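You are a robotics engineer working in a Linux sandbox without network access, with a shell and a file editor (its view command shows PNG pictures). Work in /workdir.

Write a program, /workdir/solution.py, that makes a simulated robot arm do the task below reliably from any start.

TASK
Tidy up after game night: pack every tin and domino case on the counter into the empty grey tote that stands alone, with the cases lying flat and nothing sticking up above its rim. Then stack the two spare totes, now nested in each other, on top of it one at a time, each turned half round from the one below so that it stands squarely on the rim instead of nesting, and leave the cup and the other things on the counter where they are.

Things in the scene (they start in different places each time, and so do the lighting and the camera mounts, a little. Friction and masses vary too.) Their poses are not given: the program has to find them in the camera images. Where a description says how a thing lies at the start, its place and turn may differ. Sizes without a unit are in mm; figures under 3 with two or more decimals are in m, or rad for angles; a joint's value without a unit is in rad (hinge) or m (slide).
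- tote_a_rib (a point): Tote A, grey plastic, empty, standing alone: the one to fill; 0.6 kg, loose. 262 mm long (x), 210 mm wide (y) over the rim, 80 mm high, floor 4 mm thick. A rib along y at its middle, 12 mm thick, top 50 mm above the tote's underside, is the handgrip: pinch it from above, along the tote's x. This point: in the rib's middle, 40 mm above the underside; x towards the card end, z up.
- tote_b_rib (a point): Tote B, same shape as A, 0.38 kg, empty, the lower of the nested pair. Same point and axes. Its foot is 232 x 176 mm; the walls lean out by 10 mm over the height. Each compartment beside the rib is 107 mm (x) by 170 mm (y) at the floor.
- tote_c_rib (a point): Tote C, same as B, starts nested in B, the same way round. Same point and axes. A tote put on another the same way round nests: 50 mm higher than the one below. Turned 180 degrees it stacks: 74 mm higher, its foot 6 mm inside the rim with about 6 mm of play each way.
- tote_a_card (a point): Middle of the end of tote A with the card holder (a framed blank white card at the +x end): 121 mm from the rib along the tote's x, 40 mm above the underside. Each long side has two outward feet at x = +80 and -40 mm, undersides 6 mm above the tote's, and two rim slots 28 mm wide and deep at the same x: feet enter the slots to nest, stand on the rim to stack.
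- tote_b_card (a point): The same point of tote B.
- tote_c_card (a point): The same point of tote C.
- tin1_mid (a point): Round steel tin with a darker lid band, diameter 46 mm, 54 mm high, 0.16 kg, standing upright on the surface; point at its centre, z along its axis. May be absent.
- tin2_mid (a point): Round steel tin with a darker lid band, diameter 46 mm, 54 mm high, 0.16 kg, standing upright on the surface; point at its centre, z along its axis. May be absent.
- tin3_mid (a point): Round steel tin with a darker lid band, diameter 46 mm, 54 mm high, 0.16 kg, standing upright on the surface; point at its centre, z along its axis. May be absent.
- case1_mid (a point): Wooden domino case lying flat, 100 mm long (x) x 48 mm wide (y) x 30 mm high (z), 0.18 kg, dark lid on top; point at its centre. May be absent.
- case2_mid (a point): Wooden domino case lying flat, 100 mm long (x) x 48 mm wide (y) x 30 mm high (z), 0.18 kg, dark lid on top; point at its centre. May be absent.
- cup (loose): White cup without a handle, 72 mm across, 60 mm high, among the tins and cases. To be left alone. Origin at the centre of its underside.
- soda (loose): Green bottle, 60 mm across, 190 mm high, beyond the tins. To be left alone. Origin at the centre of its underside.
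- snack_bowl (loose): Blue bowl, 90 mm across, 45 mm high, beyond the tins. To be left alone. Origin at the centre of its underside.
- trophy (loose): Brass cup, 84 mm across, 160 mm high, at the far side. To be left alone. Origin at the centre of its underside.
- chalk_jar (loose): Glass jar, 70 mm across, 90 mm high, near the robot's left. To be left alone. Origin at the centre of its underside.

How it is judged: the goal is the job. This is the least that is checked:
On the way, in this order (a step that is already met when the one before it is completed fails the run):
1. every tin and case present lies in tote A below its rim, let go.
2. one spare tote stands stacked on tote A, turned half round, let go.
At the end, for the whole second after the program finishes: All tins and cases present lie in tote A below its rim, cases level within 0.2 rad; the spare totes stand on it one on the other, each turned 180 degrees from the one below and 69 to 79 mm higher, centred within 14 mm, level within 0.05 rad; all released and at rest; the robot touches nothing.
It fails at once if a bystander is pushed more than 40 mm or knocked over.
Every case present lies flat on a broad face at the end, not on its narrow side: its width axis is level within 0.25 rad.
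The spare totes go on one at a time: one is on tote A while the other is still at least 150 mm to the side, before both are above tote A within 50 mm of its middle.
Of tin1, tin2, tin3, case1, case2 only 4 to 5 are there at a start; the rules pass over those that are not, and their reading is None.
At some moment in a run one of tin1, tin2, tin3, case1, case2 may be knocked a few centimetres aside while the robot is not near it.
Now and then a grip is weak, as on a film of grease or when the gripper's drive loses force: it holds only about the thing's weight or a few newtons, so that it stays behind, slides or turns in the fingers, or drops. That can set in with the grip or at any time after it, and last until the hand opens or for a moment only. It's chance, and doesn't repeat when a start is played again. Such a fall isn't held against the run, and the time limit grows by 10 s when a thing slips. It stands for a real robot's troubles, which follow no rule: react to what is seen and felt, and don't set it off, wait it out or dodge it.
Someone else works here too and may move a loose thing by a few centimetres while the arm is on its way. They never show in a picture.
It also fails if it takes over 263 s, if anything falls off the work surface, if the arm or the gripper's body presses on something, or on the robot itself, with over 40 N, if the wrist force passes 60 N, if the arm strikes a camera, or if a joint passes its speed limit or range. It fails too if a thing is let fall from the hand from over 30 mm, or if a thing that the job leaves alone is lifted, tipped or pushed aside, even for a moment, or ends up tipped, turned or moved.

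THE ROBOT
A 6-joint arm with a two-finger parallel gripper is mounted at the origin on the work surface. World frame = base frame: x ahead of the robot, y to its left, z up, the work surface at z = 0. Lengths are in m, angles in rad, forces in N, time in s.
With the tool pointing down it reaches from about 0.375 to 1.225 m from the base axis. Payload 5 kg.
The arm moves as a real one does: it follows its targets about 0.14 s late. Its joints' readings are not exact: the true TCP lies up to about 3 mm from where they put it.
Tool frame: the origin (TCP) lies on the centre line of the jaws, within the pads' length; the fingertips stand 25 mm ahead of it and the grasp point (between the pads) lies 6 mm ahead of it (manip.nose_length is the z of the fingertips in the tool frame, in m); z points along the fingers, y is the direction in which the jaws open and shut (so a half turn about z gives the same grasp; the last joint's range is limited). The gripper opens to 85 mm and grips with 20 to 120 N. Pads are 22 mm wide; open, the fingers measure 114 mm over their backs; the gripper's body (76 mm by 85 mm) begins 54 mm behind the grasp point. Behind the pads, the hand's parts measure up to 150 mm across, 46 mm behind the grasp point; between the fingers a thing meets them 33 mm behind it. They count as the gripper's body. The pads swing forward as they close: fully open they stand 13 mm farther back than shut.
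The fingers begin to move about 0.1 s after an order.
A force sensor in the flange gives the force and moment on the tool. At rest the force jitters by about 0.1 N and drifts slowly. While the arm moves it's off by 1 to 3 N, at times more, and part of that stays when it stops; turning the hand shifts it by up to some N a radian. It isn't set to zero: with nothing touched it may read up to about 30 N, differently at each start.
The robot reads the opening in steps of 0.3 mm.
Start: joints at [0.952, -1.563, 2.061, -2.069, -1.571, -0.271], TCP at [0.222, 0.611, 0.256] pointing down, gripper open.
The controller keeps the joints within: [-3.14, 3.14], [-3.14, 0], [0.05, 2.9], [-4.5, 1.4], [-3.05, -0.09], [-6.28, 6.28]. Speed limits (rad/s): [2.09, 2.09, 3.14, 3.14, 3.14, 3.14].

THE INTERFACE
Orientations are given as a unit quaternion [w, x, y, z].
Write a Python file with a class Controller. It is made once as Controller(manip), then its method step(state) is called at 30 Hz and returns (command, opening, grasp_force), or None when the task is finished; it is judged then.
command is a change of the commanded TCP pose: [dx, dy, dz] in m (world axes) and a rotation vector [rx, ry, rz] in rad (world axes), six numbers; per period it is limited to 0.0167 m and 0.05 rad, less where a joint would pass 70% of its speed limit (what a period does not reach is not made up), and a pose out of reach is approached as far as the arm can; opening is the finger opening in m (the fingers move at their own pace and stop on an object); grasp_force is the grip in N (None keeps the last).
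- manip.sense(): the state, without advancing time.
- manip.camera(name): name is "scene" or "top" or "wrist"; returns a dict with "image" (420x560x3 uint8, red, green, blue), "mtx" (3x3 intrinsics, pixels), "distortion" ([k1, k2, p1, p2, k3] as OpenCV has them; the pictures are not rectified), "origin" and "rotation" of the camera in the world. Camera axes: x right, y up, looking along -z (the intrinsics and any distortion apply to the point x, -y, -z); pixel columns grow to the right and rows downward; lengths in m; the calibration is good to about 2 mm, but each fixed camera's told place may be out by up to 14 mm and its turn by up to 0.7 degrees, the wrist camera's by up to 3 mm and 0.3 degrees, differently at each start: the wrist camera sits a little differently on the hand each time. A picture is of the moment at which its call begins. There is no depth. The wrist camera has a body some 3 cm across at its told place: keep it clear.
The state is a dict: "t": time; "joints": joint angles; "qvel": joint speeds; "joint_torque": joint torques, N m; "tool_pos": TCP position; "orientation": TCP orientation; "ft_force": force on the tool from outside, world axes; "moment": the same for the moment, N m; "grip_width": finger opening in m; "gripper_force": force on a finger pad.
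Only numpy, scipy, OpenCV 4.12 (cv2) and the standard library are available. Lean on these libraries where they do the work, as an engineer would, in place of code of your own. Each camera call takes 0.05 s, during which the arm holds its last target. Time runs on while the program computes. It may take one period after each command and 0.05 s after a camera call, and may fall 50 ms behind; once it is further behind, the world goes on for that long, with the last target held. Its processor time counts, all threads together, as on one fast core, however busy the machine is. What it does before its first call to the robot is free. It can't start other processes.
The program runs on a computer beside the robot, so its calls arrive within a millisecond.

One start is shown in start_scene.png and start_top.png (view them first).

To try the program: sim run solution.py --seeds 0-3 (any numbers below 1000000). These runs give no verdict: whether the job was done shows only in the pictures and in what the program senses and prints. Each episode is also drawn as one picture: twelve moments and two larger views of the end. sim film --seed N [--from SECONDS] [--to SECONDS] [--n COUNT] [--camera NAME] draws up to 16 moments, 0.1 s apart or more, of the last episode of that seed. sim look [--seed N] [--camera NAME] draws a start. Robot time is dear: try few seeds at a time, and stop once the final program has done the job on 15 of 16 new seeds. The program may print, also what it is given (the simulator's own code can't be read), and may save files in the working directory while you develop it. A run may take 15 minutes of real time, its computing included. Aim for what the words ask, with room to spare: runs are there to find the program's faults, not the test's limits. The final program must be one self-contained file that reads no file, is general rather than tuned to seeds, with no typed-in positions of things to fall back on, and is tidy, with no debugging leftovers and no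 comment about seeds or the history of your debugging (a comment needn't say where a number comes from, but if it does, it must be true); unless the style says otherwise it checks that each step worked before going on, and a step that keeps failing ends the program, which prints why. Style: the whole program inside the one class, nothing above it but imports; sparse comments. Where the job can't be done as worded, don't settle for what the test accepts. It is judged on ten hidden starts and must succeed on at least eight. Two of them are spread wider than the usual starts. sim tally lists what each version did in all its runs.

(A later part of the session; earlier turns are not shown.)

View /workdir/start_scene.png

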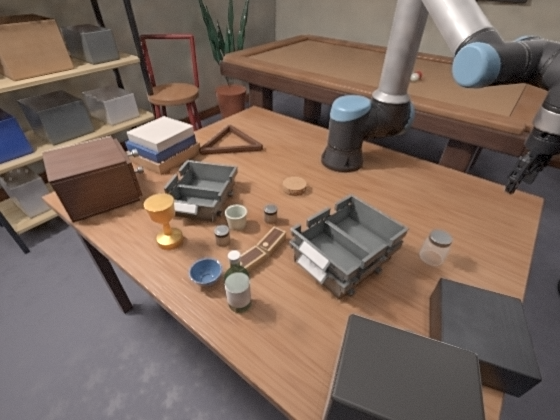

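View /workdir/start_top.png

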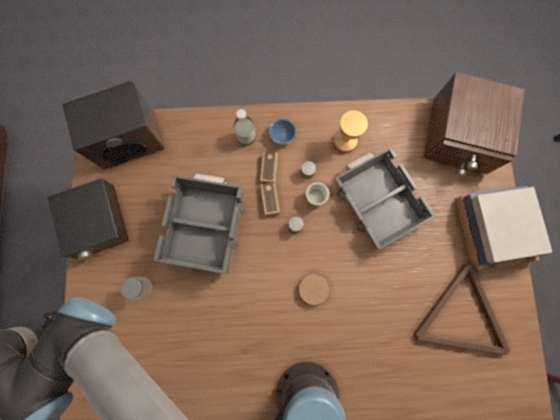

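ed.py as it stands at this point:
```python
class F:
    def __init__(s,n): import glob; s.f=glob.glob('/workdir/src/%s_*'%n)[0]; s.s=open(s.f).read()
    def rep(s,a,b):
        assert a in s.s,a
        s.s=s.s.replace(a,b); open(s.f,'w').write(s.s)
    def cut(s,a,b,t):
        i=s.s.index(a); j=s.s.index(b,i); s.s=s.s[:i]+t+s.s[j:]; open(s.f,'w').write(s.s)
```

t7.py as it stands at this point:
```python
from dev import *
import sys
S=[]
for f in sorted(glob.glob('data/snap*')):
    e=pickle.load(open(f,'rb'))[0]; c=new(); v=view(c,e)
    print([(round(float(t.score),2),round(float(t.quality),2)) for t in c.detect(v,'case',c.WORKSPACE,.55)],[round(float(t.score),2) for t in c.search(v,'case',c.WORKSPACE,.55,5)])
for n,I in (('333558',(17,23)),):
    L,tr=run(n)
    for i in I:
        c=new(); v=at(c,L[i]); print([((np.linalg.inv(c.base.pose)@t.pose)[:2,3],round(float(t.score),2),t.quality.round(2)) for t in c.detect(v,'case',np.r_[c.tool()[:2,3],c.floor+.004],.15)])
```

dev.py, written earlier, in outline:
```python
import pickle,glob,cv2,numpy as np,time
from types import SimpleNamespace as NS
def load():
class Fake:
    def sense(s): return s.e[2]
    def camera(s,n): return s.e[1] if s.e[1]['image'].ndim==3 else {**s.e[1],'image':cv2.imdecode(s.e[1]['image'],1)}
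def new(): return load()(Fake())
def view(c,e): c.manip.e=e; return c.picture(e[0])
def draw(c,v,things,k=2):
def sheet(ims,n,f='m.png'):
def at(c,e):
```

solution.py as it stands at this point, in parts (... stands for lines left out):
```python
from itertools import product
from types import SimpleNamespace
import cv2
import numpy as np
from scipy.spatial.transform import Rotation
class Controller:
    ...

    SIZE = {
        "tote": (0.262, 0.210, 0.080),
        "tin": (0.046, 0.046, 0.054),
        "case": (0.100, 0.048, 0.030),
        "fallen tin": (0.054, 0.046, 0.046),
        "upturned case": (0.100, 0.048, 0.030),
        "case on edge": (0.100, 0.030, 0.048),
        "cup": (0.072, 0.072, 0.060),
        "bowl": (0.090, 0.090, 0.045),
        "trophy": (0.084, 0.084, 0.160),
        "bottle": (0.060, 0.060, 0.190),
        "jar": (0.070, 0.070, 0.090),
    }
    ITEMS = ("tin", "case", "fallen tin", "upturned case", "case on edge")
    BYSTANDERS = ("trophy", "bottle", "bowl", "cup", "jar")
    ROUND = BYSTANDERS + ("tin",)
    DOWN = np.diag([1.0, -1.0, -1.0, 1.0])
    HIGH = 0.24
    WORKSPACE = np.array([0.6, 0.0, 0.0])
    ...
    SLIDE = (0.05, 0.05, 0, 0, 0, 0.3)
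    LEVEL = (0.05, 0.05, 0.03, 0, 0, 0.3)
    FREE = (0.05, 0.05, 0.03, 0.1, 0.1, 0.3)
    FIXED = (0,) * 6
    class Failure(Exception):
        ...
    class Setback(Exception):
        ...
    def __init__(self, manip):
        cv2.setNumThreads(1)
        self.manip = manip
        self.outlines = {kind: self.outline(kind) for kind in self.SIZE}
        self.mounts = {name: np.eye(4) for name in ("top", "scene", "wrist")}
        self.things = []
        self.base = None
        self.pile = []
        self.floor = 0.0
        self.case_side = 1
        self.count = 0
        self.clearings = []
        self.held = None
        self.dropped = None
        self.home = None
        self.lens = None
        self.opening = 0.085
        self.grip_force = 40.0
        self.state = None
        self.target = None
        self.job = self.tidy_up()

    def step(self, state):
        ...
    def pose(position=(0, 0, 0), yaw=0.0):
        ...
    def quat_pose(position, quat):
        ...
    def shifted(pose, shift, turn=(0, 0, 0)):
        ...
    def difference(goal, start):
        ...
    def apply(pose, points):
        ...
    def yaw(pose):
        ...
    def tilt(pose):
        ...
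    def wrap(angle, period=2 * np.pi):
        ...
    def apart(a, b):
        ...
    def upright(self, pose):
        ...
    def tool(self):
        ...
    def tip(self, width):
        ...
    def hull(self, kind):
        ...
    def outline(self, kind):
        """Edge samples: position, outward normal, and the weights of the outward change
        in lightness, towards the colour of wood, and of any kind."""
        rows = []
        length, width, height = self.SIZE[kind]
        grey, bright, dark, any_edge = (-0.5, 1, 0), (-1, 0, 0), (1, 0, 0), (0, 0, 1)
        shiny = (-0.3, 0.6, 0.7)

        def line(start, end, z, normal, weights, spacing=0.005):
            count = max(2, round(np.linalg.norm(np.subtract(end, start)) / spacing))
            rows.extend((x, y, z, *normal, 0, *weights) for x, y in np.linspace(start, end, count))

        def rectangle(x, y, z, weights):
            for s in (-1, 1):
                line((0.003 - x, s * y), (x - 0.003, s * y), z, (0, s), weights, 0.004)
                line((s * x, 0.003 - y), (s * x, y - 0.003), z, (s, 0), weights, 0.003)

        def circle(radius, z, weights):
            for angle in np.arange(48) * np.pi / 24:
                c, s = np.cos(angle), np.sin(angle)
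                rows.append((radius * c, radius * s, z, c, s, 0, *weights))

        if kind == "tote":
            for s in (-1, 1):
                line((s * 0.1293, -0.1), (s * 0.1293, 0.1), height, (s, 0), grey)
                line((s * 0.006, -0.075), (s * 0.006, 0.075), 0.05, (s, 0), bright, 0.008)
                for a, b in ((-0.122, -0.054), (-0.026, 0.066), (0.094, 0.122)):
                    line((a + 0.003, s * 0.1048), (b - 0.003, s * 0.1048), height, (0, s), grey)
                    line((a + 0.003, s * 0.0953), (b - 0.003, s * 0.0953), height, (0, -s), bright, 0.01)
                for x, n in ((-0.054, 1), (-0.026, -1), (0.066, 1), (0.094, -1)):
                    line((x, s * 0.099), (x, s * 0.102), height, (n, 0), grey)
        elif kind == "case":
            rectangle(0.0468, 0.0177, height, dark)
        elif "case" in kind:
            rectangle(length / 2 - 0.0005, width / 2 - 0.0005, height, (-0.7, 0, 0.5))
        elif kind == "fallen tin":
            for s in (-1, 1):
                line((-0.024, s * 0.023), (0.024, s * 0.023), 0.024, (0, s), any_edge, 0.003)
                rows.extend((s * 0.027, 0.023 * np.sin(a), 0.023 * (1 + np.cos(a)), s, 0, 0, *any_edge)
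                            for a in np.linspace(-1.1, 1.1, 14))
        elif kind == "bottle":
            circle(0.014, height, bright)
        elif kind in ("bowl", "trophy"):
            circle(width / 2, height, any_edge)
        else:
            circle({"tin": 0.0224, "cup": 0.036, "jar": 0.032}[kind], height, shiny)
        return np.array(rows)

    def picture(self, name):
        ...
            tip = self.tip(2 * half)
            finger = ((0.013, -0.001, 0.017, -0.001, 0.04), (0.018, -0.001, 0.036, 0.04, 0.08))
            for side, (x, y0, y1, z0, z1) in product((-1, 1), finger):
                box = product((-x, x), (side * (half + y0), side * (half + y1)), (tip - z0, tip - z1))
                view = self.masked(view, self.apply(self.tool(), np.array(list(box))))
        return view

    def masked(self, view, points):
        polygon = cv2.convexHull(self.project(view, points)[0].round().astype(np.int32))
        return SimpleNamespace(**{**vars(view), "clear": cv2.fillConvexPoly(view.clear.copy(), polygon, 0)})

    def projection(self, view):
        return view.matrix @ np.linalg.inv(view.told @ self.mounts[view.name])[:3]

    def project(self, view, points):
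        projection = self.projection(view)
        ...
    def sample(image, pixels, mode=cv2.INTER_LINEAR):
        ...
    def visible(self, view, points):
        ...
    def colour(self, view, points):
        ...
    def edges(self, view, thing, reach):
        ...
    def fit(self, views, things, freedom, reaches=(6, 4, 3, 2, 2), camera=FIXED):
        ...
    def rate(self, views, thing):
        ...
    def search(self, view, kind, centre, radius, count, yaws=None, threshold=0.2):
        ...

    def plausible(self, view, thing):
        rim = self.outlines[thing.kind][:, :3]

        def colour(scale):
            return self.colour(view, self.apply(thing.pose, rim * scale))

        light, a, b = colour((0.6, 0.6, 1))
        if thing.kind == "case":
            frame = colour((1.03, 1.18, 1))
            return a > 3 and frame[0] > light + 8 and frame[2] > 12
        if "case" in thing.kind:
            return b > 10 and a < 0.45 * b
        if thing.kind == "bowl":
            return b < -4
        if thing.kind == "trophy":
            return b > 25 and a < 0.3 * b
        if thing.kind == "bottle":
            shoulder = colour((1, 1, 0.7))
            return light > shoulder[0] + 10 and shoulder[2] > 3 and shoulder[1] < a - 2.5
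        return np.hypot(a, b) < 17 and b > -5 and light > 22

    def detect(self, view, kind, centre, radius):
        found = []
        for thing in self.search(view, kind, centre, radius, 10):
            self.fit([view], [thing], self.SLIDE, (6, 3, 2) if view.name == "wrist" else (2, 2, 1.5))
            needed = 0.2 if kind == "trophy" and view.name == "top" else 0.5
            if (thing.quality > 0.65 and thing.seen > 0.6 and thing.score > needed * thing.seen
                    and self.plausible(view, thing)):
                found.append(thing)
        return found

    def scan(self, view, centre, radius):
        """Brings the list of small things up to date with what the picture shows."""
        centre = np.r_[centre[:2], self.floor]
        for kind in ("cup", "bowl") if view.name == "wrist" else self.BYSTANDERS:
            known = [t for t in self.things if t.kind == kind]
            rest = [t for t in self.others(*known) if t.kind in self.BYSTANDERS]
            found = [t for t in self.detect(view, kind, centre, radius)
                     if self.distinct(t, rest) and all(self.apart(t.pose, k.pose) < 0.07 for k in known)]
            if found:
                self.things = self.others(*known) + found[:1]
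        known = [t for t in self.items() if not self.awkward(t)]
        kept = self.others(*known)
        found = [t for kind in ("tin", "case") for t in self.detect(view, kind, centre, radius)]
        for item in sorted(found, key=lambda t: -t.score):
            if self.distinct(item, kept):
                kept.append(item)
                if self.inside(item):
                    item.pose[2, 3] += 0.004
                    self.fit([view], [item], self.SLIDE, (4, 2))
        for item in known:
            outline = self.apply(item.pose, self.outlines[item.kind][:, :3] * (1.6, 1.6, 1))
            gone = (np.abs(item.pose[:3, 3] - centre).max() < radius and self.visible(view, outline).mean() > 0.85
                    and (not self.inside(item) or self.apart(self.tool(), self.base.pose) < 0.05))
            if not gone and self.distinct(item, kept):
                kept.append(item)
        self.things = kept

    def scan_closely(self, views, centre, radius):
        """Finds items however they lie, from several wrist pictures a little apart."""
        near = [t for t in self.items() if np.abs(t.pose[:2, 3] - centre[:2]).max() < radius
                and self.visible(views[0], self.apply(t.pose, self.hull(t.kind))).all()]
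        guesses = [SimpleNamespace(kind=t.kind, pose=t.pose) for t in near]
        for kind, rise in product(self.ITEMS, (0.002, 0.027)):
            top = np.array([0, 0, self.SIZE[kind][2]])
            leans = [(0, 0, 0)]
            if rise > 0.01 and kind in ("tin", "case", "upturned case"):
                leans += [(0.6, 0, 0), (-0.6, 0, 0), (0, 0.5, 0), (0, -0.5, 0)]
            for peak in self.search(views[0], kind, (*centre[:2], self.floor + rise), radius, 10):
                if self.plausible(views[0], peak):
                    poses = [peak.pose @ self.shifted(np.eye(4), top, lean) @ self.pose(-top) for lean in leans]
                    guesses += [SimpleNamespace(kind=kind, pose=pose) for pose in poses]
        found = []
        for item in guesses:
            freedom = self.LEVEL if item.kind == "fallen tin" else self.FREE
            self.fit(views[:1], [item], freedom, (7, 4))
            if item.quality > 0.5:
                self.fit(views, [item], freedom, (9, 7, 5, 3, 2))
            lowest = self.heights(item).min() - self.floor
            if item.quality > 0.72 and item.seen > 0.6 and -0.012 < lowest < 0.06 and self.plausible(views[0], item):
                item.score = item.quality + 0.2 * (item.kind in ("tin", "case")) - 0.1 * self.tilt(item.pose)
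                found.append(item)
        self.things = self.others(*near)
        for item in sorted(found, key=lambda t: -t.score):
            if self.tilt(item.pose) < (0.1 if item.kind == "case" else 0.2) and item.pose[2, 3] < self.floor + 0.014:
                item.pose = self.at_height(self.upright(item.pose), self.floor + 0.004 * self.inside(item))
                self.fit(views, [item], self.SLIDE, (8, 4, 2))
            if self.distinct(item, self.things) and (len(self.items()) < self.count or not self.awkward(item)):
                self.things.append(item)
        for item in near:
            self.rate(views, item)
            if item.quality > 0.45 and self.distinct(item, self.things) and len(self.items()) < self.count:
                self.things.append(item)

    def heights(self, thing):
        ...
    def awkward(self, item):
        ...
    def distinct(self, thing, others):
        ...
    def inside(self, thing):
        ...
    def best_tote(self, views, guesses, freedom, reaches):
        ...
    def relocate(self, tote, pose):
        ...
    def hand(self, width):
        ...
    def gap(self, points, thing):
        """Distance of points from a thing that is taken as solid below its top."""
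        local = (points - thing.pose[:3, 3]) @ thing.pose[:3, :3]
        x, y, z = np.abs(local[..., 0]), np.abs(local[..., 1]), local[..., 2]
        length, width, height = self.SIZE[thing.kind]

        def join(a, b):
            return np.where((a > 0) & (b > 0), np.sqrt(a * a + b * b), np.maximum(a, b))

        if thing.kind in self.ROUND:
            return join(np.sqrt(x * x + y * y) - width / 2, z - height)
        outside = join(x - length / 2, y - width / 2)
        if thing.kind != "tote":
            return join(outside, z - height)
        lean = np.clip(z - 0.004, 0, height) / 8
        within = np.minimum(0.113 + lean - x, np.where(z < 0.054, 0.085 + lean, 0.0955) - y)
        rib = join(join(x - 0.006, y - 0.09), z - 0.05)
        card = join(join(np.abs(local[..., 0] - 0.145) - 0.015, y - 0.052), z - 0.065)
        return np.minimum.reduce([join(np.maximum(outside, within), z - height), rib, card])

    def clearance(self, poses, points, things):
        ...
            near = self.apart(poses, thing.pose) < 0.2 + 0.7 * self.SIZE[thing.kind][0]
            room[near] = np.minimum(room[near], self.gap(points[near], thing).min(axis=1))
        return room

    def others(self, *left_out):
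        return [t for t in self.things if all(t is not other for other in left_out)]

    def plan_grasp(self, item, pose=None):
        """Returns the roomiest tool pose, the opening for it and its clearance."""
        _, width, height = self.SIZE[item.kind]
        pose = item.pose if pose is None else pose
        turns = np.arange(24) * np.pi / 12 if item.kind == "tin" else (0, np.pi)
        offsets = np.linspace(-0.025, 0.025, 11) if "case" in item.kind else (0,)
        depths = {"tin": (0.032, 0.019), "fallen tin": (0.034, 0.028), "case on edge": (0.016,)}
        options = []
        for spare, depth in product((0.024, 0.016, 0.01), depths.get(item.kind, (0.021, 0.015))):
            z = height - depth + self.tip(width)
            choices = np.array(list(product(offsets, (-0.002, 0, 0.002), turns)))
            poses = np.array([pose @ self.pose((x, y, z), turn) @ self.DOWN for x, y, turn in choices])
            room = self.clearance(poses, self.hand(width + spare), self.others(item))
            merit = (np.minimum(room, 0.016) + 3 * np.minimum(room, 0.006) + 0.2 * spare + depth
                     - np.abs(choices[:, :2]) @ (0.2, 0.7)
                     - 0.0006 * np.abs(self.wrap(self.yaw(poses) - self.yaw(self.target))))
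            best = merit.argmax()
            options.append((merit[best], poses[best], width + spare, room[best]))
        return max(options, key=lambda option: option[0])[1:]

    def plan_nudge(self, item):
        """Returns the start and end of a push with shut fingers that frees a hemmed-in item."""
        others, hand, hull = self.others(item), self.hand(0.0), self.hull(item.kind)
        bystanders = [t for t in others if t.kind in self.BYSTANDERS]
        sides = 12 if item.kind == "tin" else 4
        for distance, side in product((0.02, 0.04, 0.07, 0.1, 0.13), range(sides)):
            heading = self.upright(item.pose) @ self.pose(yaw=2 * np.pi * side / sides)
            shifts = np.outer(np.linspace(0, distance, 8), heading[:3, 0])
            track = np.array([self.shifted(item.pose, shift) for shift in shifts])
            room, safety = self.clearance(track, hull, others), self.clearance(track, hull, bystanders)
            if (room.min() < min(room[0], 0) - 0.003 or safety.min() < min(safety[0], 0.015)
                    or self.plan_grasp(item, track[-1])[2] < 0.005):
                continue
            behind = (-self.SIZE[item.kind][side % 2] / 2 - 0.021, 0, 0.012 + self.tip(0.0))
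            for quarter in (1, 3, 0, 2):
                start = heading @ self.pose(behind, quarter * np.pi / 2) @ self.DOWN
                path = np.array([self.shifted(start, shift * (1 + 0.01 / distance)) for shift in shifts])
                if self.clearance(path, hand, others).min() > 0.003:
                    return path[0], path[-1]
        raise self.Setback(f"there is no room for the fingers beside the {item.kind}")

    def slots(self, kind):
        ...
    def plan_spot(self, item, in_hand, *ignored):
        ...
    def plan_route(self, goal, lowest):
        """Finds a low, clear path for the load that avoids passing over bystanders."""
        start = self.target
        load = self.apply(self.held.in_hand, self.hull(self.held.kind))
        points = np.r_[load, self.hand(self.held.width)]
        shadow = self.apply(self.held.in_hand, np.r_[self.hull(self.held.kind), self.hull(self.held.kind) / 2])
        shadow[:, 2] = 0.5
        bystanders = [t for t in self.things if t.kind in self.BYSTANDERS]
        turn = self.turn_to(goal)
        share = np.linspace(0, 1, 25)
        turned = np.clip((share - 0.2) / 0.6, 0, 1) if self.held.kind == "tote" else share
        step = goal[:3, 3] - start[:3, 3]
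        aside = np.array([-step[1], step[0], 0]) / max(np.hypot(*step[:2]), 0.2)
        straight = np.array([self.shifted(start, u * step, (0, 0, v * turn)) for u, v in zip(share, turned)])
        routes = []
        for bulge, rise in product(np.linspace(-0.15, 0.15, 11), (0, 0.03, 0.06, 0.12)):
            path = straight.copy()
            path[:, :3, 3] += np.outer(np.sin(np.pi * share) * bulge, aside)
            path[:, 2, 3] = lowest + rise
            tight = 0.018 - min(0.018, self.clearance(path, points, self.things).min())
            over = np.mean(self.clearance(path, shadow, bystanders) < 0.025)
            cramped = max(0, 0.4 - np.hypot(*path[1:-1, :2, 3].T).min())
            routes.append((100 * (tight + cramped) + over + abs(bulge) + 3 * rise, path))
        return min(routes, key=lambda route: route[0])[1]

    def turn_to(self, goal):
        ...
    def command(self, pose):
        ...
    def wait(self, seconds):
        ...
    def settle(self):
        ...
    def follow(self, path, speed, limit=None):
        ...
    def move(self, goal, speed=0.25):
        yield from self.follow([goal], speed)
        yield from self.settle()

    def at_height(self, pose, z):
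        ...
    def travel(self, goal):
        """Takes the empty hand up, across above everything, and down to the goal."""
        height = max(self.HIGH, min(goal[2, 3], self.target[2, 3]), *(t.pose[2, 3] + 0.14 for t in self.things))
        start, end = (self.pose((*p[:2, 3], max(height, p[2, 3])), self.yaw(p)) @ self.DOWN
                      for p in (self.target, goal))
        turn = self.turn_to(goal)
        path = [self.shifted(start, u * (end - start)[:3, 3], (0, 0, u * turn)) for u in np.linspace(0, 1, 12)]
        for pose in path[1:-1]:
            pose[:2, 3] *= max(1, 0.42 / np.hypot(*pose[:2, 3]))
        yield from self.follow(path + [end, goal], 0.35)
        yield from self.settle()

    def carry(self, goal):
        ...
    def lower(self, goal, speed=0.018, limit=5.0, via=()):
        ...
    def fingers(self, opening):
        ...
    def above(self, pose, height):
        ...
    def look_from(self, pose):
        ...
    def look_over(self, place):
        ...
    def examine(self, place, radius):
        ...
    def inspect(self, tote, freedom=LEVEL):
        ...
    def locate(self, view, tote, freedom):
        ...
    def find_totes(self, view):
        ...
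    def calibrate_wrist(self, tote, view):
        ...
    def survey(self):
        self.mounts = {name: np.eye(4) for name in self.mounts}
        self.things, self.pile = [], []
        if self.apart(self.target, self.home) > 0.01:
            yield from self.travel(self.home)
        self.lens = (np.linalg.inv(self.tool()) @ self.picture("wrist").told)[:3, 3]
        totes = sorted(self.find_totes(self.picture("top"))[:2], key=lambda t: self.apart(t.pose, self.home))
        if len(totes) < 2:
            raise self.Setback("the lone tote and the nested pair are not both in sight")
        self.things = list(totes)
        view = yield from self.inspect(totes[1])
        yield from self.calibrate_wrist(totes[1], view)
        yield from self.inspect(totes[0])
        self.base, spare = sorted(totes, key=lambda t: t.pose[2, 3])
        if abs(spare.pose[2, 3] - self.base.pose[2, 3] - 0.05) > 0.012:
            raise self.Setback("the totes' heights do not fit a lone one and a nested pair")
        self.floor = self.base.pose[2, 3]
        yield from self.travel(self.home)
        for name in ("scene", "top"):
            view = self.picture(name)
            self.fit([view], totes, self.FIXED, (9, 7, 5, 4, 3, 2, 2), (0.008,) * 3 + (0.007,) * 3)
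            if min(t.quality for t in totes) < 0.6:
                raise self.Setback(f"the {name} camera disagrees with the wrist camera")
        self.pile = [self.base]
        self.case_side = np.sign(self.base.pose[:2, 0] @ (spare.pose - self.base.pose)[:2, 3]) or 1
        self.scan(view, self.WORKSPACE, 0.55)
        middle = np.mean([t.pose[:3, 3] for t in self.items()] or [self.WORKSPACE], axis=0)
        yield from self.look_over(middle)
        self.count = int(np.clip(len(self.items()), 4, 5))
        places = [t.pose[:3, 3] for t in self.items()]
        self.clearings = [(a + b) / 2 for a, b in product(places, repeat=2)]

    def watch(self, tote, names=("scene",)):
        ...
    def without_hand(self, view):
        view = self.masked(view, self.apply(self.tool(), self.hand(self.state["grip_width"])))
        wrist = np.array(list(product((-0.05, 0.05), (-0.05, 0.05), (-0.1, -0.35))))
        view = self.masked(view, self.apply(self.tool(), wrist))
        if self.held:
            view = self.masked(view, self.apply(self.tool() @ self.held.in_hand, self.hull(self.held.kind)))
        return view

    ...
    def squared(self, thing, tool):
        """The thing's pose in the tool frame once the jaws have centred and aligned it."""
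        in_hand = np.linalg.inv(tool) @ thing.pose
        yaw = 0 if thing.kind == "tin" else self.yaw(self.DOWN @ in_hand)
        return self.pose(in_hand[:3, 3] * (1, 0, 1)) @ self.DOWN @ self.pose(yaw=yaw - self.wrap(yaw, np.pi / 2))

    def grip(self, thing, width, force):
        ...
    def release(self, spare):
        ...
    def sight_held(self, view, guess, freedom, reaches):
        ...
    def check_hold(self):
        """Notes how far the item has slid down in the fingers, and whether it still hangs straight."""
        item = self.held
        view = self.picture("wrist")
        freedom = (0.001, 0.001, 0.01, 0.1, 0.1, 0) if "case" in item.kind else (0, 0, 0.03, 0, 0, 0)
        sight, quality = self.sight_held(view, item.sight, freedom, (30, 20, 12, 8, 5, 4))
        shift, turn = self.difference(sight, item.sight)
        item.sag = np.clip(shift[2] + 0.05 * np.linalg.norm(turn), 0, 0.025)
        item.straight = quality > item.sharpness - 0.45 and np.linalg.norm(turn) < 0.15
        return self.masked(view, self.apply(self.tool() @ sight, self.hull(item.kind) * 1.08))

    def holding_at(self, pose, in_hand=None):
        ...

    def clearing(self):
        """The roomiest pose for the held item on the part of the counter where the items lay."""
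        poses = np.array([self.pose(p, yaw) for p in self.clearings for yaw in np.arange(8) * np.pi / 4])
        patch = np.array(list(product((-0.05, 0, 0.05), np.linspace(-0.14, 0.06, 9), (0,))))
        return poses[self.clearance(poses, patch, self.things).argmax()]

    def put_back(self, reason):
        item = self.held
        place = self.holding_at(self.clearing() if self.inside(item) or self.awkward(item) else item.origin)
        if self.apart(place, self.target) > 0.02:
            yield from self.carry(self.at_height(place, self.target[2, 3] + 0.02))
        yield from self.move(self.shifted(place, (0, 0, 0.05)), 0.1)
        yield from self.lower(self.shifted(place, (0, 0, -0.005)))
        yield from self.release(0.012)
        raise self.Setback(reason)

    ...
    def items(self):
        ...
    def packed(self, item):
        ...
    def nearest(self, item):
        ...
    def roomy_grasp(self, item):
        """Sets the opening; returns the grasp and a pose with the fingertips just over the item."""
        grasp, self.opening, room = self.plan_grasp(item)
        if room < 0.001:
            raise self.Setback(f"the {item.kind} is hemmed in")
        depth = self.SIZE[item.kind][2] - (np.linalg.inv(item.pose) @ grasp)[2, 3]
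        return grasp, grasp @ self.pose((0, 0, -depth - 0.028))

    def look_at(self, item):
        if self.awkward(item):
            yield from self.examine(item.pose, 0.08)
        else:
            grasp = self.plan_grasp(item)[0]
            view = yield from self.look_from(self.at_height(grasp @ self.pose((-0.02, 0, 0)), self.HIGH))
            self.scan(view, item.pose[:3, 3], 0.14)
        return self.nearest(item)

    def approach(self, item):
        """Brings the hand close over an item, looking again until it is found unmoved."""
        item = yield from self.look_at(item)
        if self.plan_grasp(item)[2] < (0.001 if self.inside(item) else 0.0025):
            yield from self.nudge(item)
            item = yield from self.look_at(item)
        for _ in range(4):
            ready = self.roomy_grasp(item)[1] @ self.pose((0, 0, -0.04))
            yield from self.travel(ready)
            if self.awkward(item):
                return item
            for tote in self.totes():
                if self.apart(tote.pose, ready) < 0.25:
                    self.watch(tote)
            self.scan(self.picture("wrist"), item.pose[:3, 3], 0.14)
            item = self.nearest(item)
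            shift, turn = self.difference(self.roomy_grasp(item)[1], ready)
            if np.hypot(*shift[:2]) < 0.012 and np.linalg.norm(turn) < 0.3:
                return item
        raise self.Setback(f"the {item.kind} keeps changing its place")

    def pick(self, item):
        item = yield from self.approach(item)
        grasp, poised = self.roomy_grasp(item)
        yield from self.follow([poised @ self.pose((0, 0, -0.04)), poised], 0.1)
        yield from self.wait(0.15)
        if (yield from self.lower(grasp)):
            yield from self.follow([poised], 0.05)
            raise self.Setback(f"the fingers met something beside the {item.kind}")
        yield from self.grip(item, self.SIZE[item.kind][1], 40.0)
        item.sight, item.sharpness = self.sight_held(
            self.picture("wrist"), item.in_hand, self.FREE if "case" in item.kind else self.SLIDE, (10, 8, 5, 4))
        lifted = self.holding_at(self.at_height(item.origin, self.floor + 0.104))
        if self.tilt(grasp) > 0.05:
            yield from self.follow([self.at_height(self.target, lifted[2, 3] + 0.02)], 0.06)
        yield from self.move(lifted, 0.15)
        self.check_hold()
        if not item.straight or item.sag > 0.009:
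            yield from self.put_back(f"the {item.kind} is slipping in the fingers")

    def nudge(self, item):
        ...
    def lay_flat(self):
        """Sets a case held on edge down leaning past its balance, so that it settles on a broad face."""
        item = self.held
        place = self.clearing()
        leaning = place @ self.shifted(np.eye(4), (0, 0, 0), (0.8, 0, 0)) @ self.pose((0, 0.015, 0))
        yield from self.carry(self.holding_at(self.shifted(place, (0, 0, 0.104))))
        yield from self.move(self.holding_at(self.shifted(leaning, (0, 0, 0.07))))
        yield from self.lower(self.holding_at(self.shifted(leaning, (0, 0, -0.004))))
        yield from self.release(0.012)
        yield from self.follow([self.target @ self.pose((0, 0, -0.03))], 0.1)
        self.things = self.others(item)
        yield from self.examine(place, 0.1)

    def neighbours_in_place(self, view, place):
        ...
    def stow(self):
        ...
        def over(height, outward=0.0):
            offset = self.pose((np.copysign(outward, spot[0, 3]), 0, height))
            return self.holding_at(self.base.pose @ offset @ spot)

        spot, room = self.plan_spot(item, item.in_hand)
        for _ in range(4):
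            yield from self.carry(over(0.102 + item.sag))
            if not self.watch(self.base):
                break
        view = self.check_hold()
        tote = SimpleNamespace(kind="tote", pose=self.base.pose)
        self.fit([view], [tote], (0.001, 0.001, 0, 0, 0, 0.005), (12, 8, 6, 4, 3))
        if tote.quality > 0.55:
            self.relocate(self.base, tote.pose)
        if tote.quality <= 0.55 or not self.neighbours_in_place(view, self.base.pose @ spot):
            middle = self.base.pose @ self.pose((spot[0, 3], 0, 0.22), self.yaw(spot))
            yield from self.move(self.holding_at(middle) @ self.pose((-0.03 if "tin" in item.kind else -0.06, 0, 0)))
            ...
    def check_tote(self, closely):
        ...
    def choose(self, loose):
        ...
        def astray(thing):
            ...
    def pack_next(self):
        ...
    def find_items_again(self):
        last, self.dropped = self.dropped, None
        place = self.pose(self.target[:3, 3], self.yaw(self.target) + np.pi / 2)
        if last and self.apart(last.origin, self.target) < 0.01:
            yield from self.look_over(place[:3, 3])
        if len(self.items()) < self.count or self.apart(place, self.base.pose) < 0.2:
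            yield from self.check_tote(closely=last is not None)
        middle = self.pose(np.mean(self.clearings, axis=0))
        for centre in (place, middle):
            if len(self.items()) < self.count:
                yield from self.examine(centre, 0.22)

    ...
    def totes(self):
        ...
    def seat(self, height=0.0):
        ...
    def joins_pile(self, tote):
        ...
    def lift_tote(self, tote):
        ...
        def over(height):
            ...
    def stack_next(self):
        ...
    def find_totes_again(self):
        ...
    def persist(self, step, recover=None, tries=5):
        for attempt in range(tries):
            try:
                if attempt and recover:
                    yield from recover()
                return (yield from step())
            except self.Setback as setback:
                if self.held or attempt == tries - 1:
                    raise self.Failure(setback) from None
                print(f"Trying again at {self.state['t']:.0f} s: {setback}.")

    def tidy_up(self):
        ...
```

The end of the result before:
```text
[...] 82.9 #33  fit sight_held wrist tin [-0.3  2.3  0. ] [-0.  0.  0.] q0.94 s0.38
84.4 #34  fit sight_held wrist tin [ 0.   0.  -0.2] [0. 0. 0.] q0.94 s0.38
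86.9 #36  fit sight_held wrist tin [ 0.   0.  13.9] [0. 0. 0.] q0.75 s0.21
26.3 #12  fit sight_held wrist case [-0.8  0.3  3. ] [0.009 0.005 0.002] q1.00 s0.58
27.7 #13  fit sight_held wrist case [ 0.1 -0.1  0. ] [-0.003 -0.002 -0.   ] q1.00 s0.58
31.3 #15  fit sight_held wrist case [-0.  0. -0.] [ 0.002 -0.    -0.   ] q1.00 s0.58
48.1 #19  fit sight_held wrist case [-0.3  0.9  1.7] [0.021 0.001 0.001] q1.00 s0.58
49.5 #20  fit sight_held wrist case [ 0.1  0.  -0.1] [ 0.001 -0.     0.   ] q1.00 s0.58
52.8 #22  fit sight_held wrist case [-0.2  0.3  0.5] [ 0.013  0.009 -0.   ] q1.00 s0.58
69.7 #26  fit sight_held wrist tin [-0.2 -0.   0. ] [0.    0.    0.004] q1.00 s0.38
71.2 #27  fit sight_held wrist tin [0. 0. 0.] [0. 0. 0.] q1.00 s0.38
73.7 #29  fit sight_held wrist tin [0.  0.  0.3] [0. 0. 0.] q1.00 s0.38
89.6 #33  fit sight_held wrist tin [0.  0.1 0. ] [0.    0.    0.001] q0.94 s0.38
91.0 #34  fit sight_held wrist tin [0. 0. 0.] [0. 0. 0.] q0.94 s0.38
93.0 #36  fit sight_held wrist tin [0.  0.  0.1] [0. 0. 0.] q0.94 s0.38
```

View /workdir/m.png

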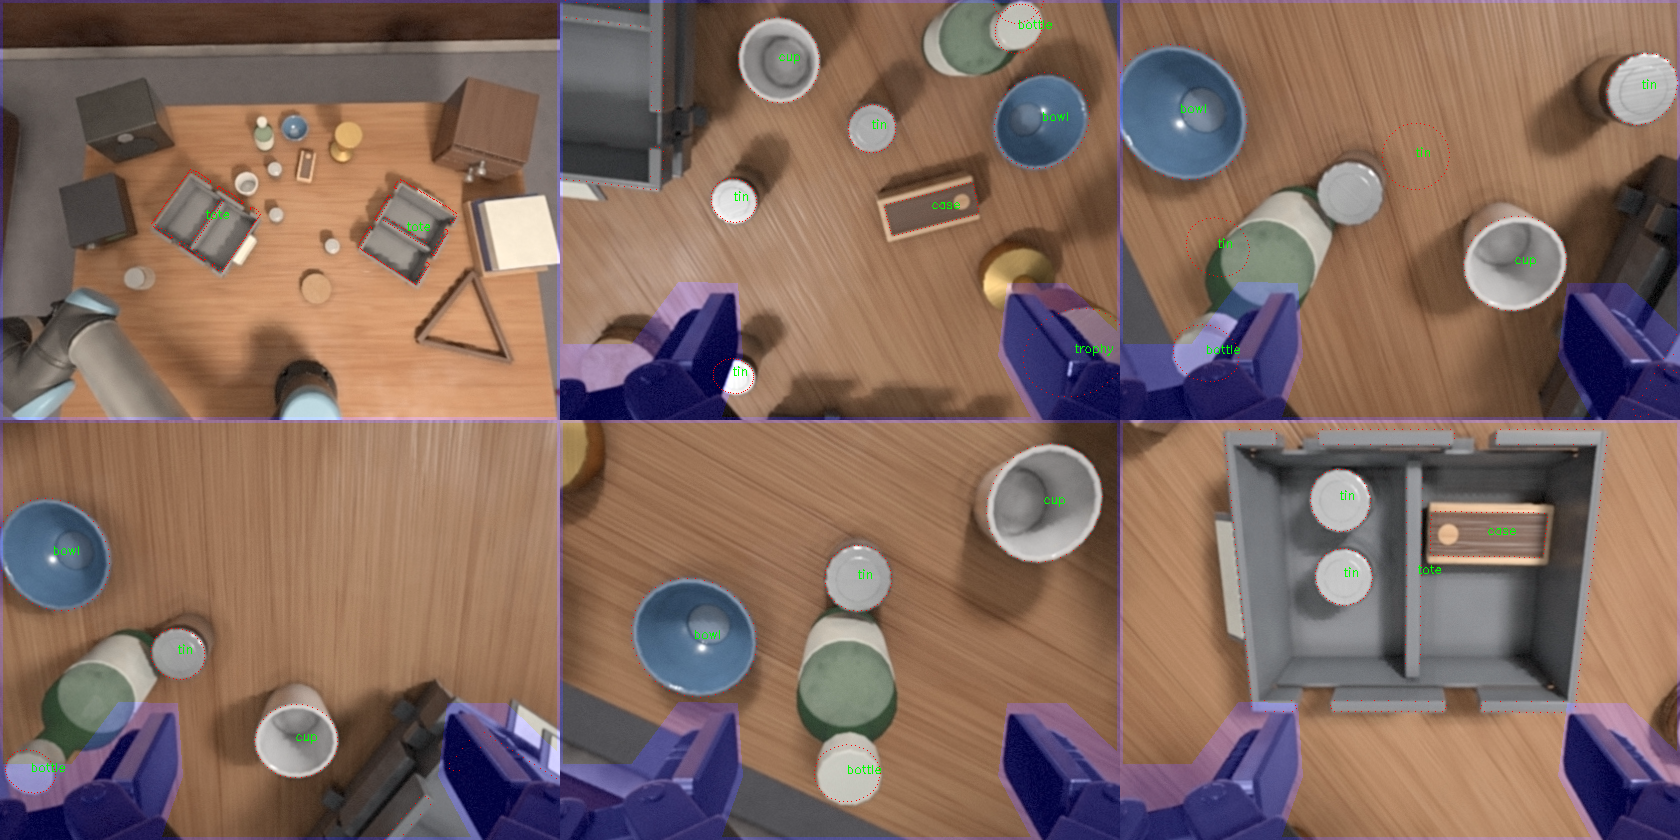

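```bash
cd /workdir; python3 - <<'E'
from ed import F
f=F('b')
f.cut("    def detect","    def scan(",'''    def detect(self, view, kind, centre, radius):
        needed = {"trophy": 0.2, "tin": 0.58}.get(kind, 0.5)
        found = []
        for peak in self.search(view, kind, centre, radius, 10, threshold=0.6 * needed):
            tries = [SimpleNamespace(kind=kind, score=peak.score, pose=peak.pose @ self.pose((x, 0, 0)))
                     for x in ((0, -0.007, 0.007) if kind == "case" else (0,))]
            for thing in tries:
                self.fit([view], [thing], self.SLIDE, (5, 3, 2) if view.name == "wrist" else (2, 2, 1.5))
            thing = max(tries, key=lambda t: t.quality)
            if (thing.quality > 0.65 and thing.seen > 0.6 and thing.score > needed * thing.seen
                    and self.plausible(view, thing)):
                found.append(thing)
        return found

''')
f.rep('''        light, a, b = colour((0.6, 0.6, 1))
''','''        middle = self.project(view, self.apply(thing.pose, rim))[0].mean(axis=0)
        for other in self.bystanders() if thing.kind in self.ITEMS else ():
            if cv2.pointPolygonTest(self.silhouette(view, self.apply(other.pose, self.hulls[other.kind])),
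                                    middle, True) > 3:
                return False
        light, a, b = colour((0.6, 0.6, 1))
''')
f.rep('''    def masked(self, view, points):
        polygon = cv2.convexHull(self.project(view, points)[0].round().astype(np.int32))
        return SimpleNamespace(**{**vars(view), "clear": cv2.fillConvexPoly(view.clear.copy(), polygon, 0)})
''','''    def silhouette(self, view, points):
        return cv2.convexHull(self.project(view, points)[0].round().astype(np.int32))

    def masked(self, view, points):
        clear = cv2.fillConvexPoly(view.clear.copy(), self.silhouette(view, points), 0)
        return SimpleNamespace(**{**vars(view), "clear": clear})
''')
f.rep('''        for item in known:
''','''        for thing in self.bystanders():
            view = self.masked(view, self.apply(thing.pose, self.hulls[thing.kind]))
        for item in known:
''')
f.rep("sorted(found, key=lambda t: -t.score):\n            if self.distinct(item, kept)","sorted(found, key=lambda t: -t.score - t.quality):\n            if self.distinct(item, kept)")
f.rep("(1, 0, 0), (0, 0, 1)","(0.8, 0.5, 0), (0, 0, 1)")
f=F('c')
f.rep("np.sqrt(x * x + y * y) - width / 2, z","np.sqrt(x * x + y * y) - width / 2 - self.MARGIN.get(thing.kind, 0), z")
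f.rep('''    def plan_grasp(''','''    def bystanders(self):
        return [t for t in self.things if t.kind in self.BYSTANDERS]

    def plan_grasp(''')
f.cut("    def plan_grasp(","    def plan_nudge",'''    def plan_grasp(self, item, pose=None, spares=(0.024, 0.016, 0.01)):
        """Returns the roomiest tool pose, the opening for it and its clearance.
        The hand leans over only if it has too little room upright."""
        _, width, height = self.SIZE[item.kind]
        pose = item.pose if pose is None else pose
        turns = np.arange(24) * np.pi / 12 if item.kind == "tin" else (0, np.pi)
        offsets = np.linspace(-0.025, 0.025, 11) if "case" in item.kind else (0,)
        depths = {"tin": (0.032, 0.019), "fallen tin": (0.034, 0.028), "case on edge": (0.016,)}
        choices = np.array(list(product(offsets, (-0.002, 0, 0.002), turns)))
        frames = pose @ np.array([self.pose(yaw=turn) @ self.pose((x, y, 0)) for x, y, turn in choices])
        effort = np.abs(choices[:, :2]) @ (0.2, 0.7) + 0.0006 * np.abs(self.wrap(self.yaw(frames) - self.yaw(self.target)))
        options = []
        for leans in ((0,), (-0.25, 0.25), (-0.45, 0.45)):
            for lean, spare, depth in product(leans, spares, depths.get(item.kind, (0.021, 0.015))):
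                pads = self.shifted(self.DOWN, (0, 0, height - depth + 0.01), (0, lean, 0))
                poses = frames @ pads @ self.pose((0, 0, 0.01 - self.tip(width)))
                room = self.clearance(poses, self.hand(width + spare), self.others(item))
                merit = (np.minimum(room, 0.016) + 3 * np.minimum(room, 0.006) + 0.2 * spare + depth
                         - effort - 0.03 * abs(lean))
                best = merit.argmax()
                options.append((merit[best], poses[best], width + spare, room[best]))
            choice = max(options, key=lambda option: option[0])
            if choice[3] > 0.006:
                break
        return choice[1:]

''')
f.rep("        bystanders = [t for t in others if t.kind in self.BYSTANDERS]\n","")
f.rep("        bystanders = [t for t in self.things if t.kind in self.BYSTANDERS]\n","")
f.rep("hull, bystanders)","hull, self.bystanders())"); f.rep("shadow, bystanders)","shadow, self.bystanders())")
f.rep("self.plan_grasp(item, track[-1])[2]","self.plan_grasp(item, track[-1], (0.01,))[2]")
f.cut("        load = self","        turn = self.turn_to",'''        hull = self.hulls[self.held.kind]
        points = np.r_[self.apply(self.held.in_hand, hull), self.hand(self.held.width)]
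        shadow = self.apply(self.held.in_hand, np.r_[hull, hull / 2] - (0, 0, 0.5))
''')
f.cut("        start, end = (self.pose","        yield from self.settle()",'''        up, over = (self.at_height(p, max(height, p[2, 3])) for p in (self.target, goal))
        start, turn = self.upright(up) @ self.DOWN, self.turn_to(goal)
        path = [self.shifted(start, u * (over - up)[:3, 3], (0, 0, u * turn)) for u in np.linspace(0, 1, 12)]
        for pose in path[1:-1]:
            pose[:2, 3] *= max(1, 0.42 / np.hypot(*pose[:2, 3]))
        yield from self.follow([up, *path, over, goal], 0.35)
''')
f=F('a')
f.rep("    DOWN =",'''    MARGIN = {"cup": 0.002, "bowl": 0.002, "trophy": 0.005, "bottle": 0.005, "jar": 0.005}
    DOWN =''')
f.rep("        self.mounts =","        self.hulls = {kind: self.hull(kind) for kind in self.SIZE}\n        self.mounts =")
import re
for n in 'bcde':
    f=F(n); f.s=re.sub(r"self\.hull\(([\w.]+)\)",r"self.hulls[\1]",f.s); f.rep(" "," ")
f=F('d')
f.rep("        self.count = int(np.clip(len(self.items()), 4, 5))\n",'''        kinds = [t.kind for t in self.items()]
        self.count = max(4, min(3, kinds.count("tin")) + min(2, kinds.count("case")))
''')
f=F('e')
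f.cut('''        yaw = 0 if thing.kind''',"    def grip",'''        y = np.array([0, np.copysign(1, in_hand[1, 1]), 0])
        z = in_hand[:3, 2] * (1, 0, 1) / np.hypot(in_hand[0, 2], in_hand[2, 2])
        in_hand[:3] = np.c_[np.cross(y, z), y, z, in_hand[:3, 3] * (1, 0, 1)]
        return in_hand

''')
f.rep("grasp @ self.pose((0, 0, -depth - 0.028))","self.shifted(grasp, item.pose[:3, 2] * (depth + 0.028))")
f.rep("self.roomy_grasp(item)[1] @ self.pose((0, 0, -0.04))","self.shifted(self.roomy_grasp(item)[1], (0, 0, 0.04))")
f.rep("poised @ self.pose((0, 0, -0.04))","self.shifted(poised, (0, 0, 0.04))")
f.rep("            grasp = self.plan_grasp(item)[0]\n","            grasp = self.upright(self.plan_grasp(item)[0]) @ self.DOWN\n")
f.rep("if self.tilt(grasp) > 0.05","if self.tilt(item.pose) > 0.05")
f.rep('''            yield from self.move(self.holding_at(middle) @ self.pose((-0.03''','''            lookout = self.upright(self.holding_at(middle)) @ self.DOWN
            yield from self.move(lookout @ self.pose((-0.03''')
f.rep("np.linalg.norm(turn) < 0.3:","np.linalg.norm(turn) < 0.3 and np.hypot(*turn[:2]) < 0.1:")
f.rep("        yield from self.release(0.012)\n        raise self.Setback(reason)\n","        yield from self.release(0.012)\n")
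f.rep("def put_back(self, reason)","def put_back(self)")
f.s=re.sub(r"yield from self.put_back\((f?\".*\")\)",r"raise self.Setback(\1)",f.s)
f.rep('''                if attempt and recover:
''','''                if self.held:
                    yield from self.put_back()
                if attempt and recover:
''')
f.rep("if self.held or attempt == tries - 1","if attempt == tries - 1")
f.rep('''        item = self.held
        place = self.holding_at(self.clearing() if self.inside(item) or self.awkward(item) else item.origin)
''','''        thing = self.held
        elsewhere = thing.kind in self.ITEMS and (self.inside(thing) or self.awkward(thing))
        place = self.holding_at(self.clearing() if elsewhere else thing.origin)
''')
f.rep('''        if last and self.apart(last.origin, self.target) < 0.01:
            yield from self.look_over(place[:3, 3])
''','''        if len(self.items()) < self.count and self.apart(place, self.base.pose) > 0.16:
            yield from self.look_over(place[:3, 3])
''')
f.rep("self.apart(place, self.base.pose) < 0.2:","self.apart(place, self.base.pose) < 0.16:")
E
python3 t7.py; python3 - <<'E'
from dev import *
L,_=run('326204')
for i in (15,24):
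    c=new(); v=at(c,L[i]); print([((np.linalg.inv(c.base.pose)@t.pose)[:2,3],round(float(t.score),2),t.quality.round(2)) for t in c.detect(v,'case',np.r_[c.tool()[:2,3],c.floor+.004],.15)])
c=new(); v=at(c,L[41])
for t in c.items(): t0=time.time(); g=c.plan_grasp(t); print(t.kind,t.pose[:3,3],c.tilt(g[0]),g[1:],c.plan_spot(t,c.squared(t,g[0]))[1],time.time()-t0)
L,_=run('inj001')
c=new(); V=[at(c,L[j]) for j in (47,48,49)]; c.count=9; c.things=c.others(*c.items()); c.scan_closely(V,L[47][2]['tool_pos'],.2)
t=[t for t in c.items() if t.kind=='case on edge'][0]; print(np.linalg.inv(c.base.pose)@t.pose)
for s in (-1,1):
  for d in (.04,.07,.1,.13):
    p=t.pose@c.pose((s*d,0,0)); print(s*d,c.clearance(p[None],c.hulls[t.kind],c.others(t)),c.plan_grasp(t,p)[2],[c.clearance((t.pose@c.pose((s*x,0,.037),np.pi/2)@c.DOWN)[None],c.hand(0),c.others(t)) for x in (-.071,d-.06)])
try: print(c.plan_nudge(t))
except Exception as e: print(e)
E
```

```text
[(0.67, 0.97), (0.67, 0.84), (0.52, 0.81)] [0.67, 0.67, 0.63, 0.52, 0.51]
[(0.68, 0.84), (0.58, 0.88)] [0.68, 0.58, 0.56, 0.51, 0.5]
[(0.61, 0.84), (0.51, 0.75)] [0.61, 0.51, 0.47, 0.47, 0.43]
[(0.77, 1.0), (0.69, 0.97), (0.51, 0.91)] [0.77, 0.69, 0.51, 0.48, 0.45]
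[(0.64, 1.0), (0.61, 1.0)] [0.64, 0.63, 0.61, 0.51, 0.5]
[(0.76, 1.0), (0.51, 0.89)] [0.76, 0.53, 0.52, 0.51, 0.46]
[(0.72, 0.98), (0.53, 0.78)] [0.72, 0.67, 0.57, 0.53, 0.53]
[(0.65, 0.98), (0.57, 0.89)] [0.65, 0.57, 0.57, 0.54, 0.48]
[(0.64, 0.92), (0.51, 0.78)] [0.64, 0.58, 0.51, 0.5, 0.5]
[(0.63, 0.94)] [0.63, 0.54, 0.53, 0.49, 0.45]
[(0.62, 0.84)] [0.62, 0.51, 0.48, 0.47, 0.45]
[(0.72, 0.97), (0.7, 0.95)] [0.72, 0.7, 0.44, 0.44, 0.42]
[(array([ 0.2959, -0.3683]), 0.68, np.float64(0.84)), (array([ 0.1989, -0.5078]), 0.52, np.float64(0.8)), (array([ 0.1974, -0.5059]), 0.51, np.float64(0.81))]
[(array([ 0.0679, -0.0524]), 0.83, np.float64(0.86)), (array([0.0545, 0.0349]), 0.68, np.float64(0.81)), (array([ 0.0943, -0.0524]), 0.52, np.float64(0.73))]
[(array([-0.0549, -0.0337]), 0.65, np.float64(0.84))]
[(array([-0.0537, -0.0298]), 0.63, np.float64(0.84))]
tin [ 0.4868 -0.4024 -0.001 ] 0.0 (0.056, np.float64(0.005552180773073942)) 0.0070000000000000895 0.02911233901977539
tin [ 0.5182 -0.3536 -0.001 ] 0.0 (0.062, np.float64(0.007994741268749035)) 0.0070000000000000895 0.008786201477050781
case [ 0.4062 -0.3214  0.0066] 0.10772622895565008 (0.058, np.float64(0.0066124305029760105)) 0.0010624644831475454 0.06986570358276367
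tin [ 0.7434  0.1015 -0.005 ] 0.44999999999999984 (0.07, np.float64(0.017954590869010665)) 0.005416161954105568 0.030260086059570312
[[-0.988  -0.1544  0.     -0.017 ]
 [ 0.1544 -0.988   0.     -0.1344]
 [ 0.      0.      1.      0.    ]
 [ 0.      0.      0.      1.    ]]
-0.04 [0.013] -0.0027425064516442693 [array([-0.0004]), array([0.0032])]
-0.07 [0.0176] -0.002435586716159968 [array([-0.0004]), array([0.005])]
-0.1 [0.0223] 4.948242272062586e-05 [array([-0.0004]), array([0.005])]
-0.13 [0.0269] 0.007463695545213089 [array([-0.0004]), array([0.005])]
0.04 [0.0006] -0.006603431869412674 [array([0.005]), array([0.005])]
0.07 [-0.0001] -0.0038216223546015116 [array([0.005]), array([0.0048])]
0.1 [-0.0009] -0.0038216223546015116 [array([0.005]), array([0.0002])]
0.13 [-0.0017] 0.016398926101349225 [array([0.005]), array([-0.0002])]
there is no room for the fingers beside the case on edge
```

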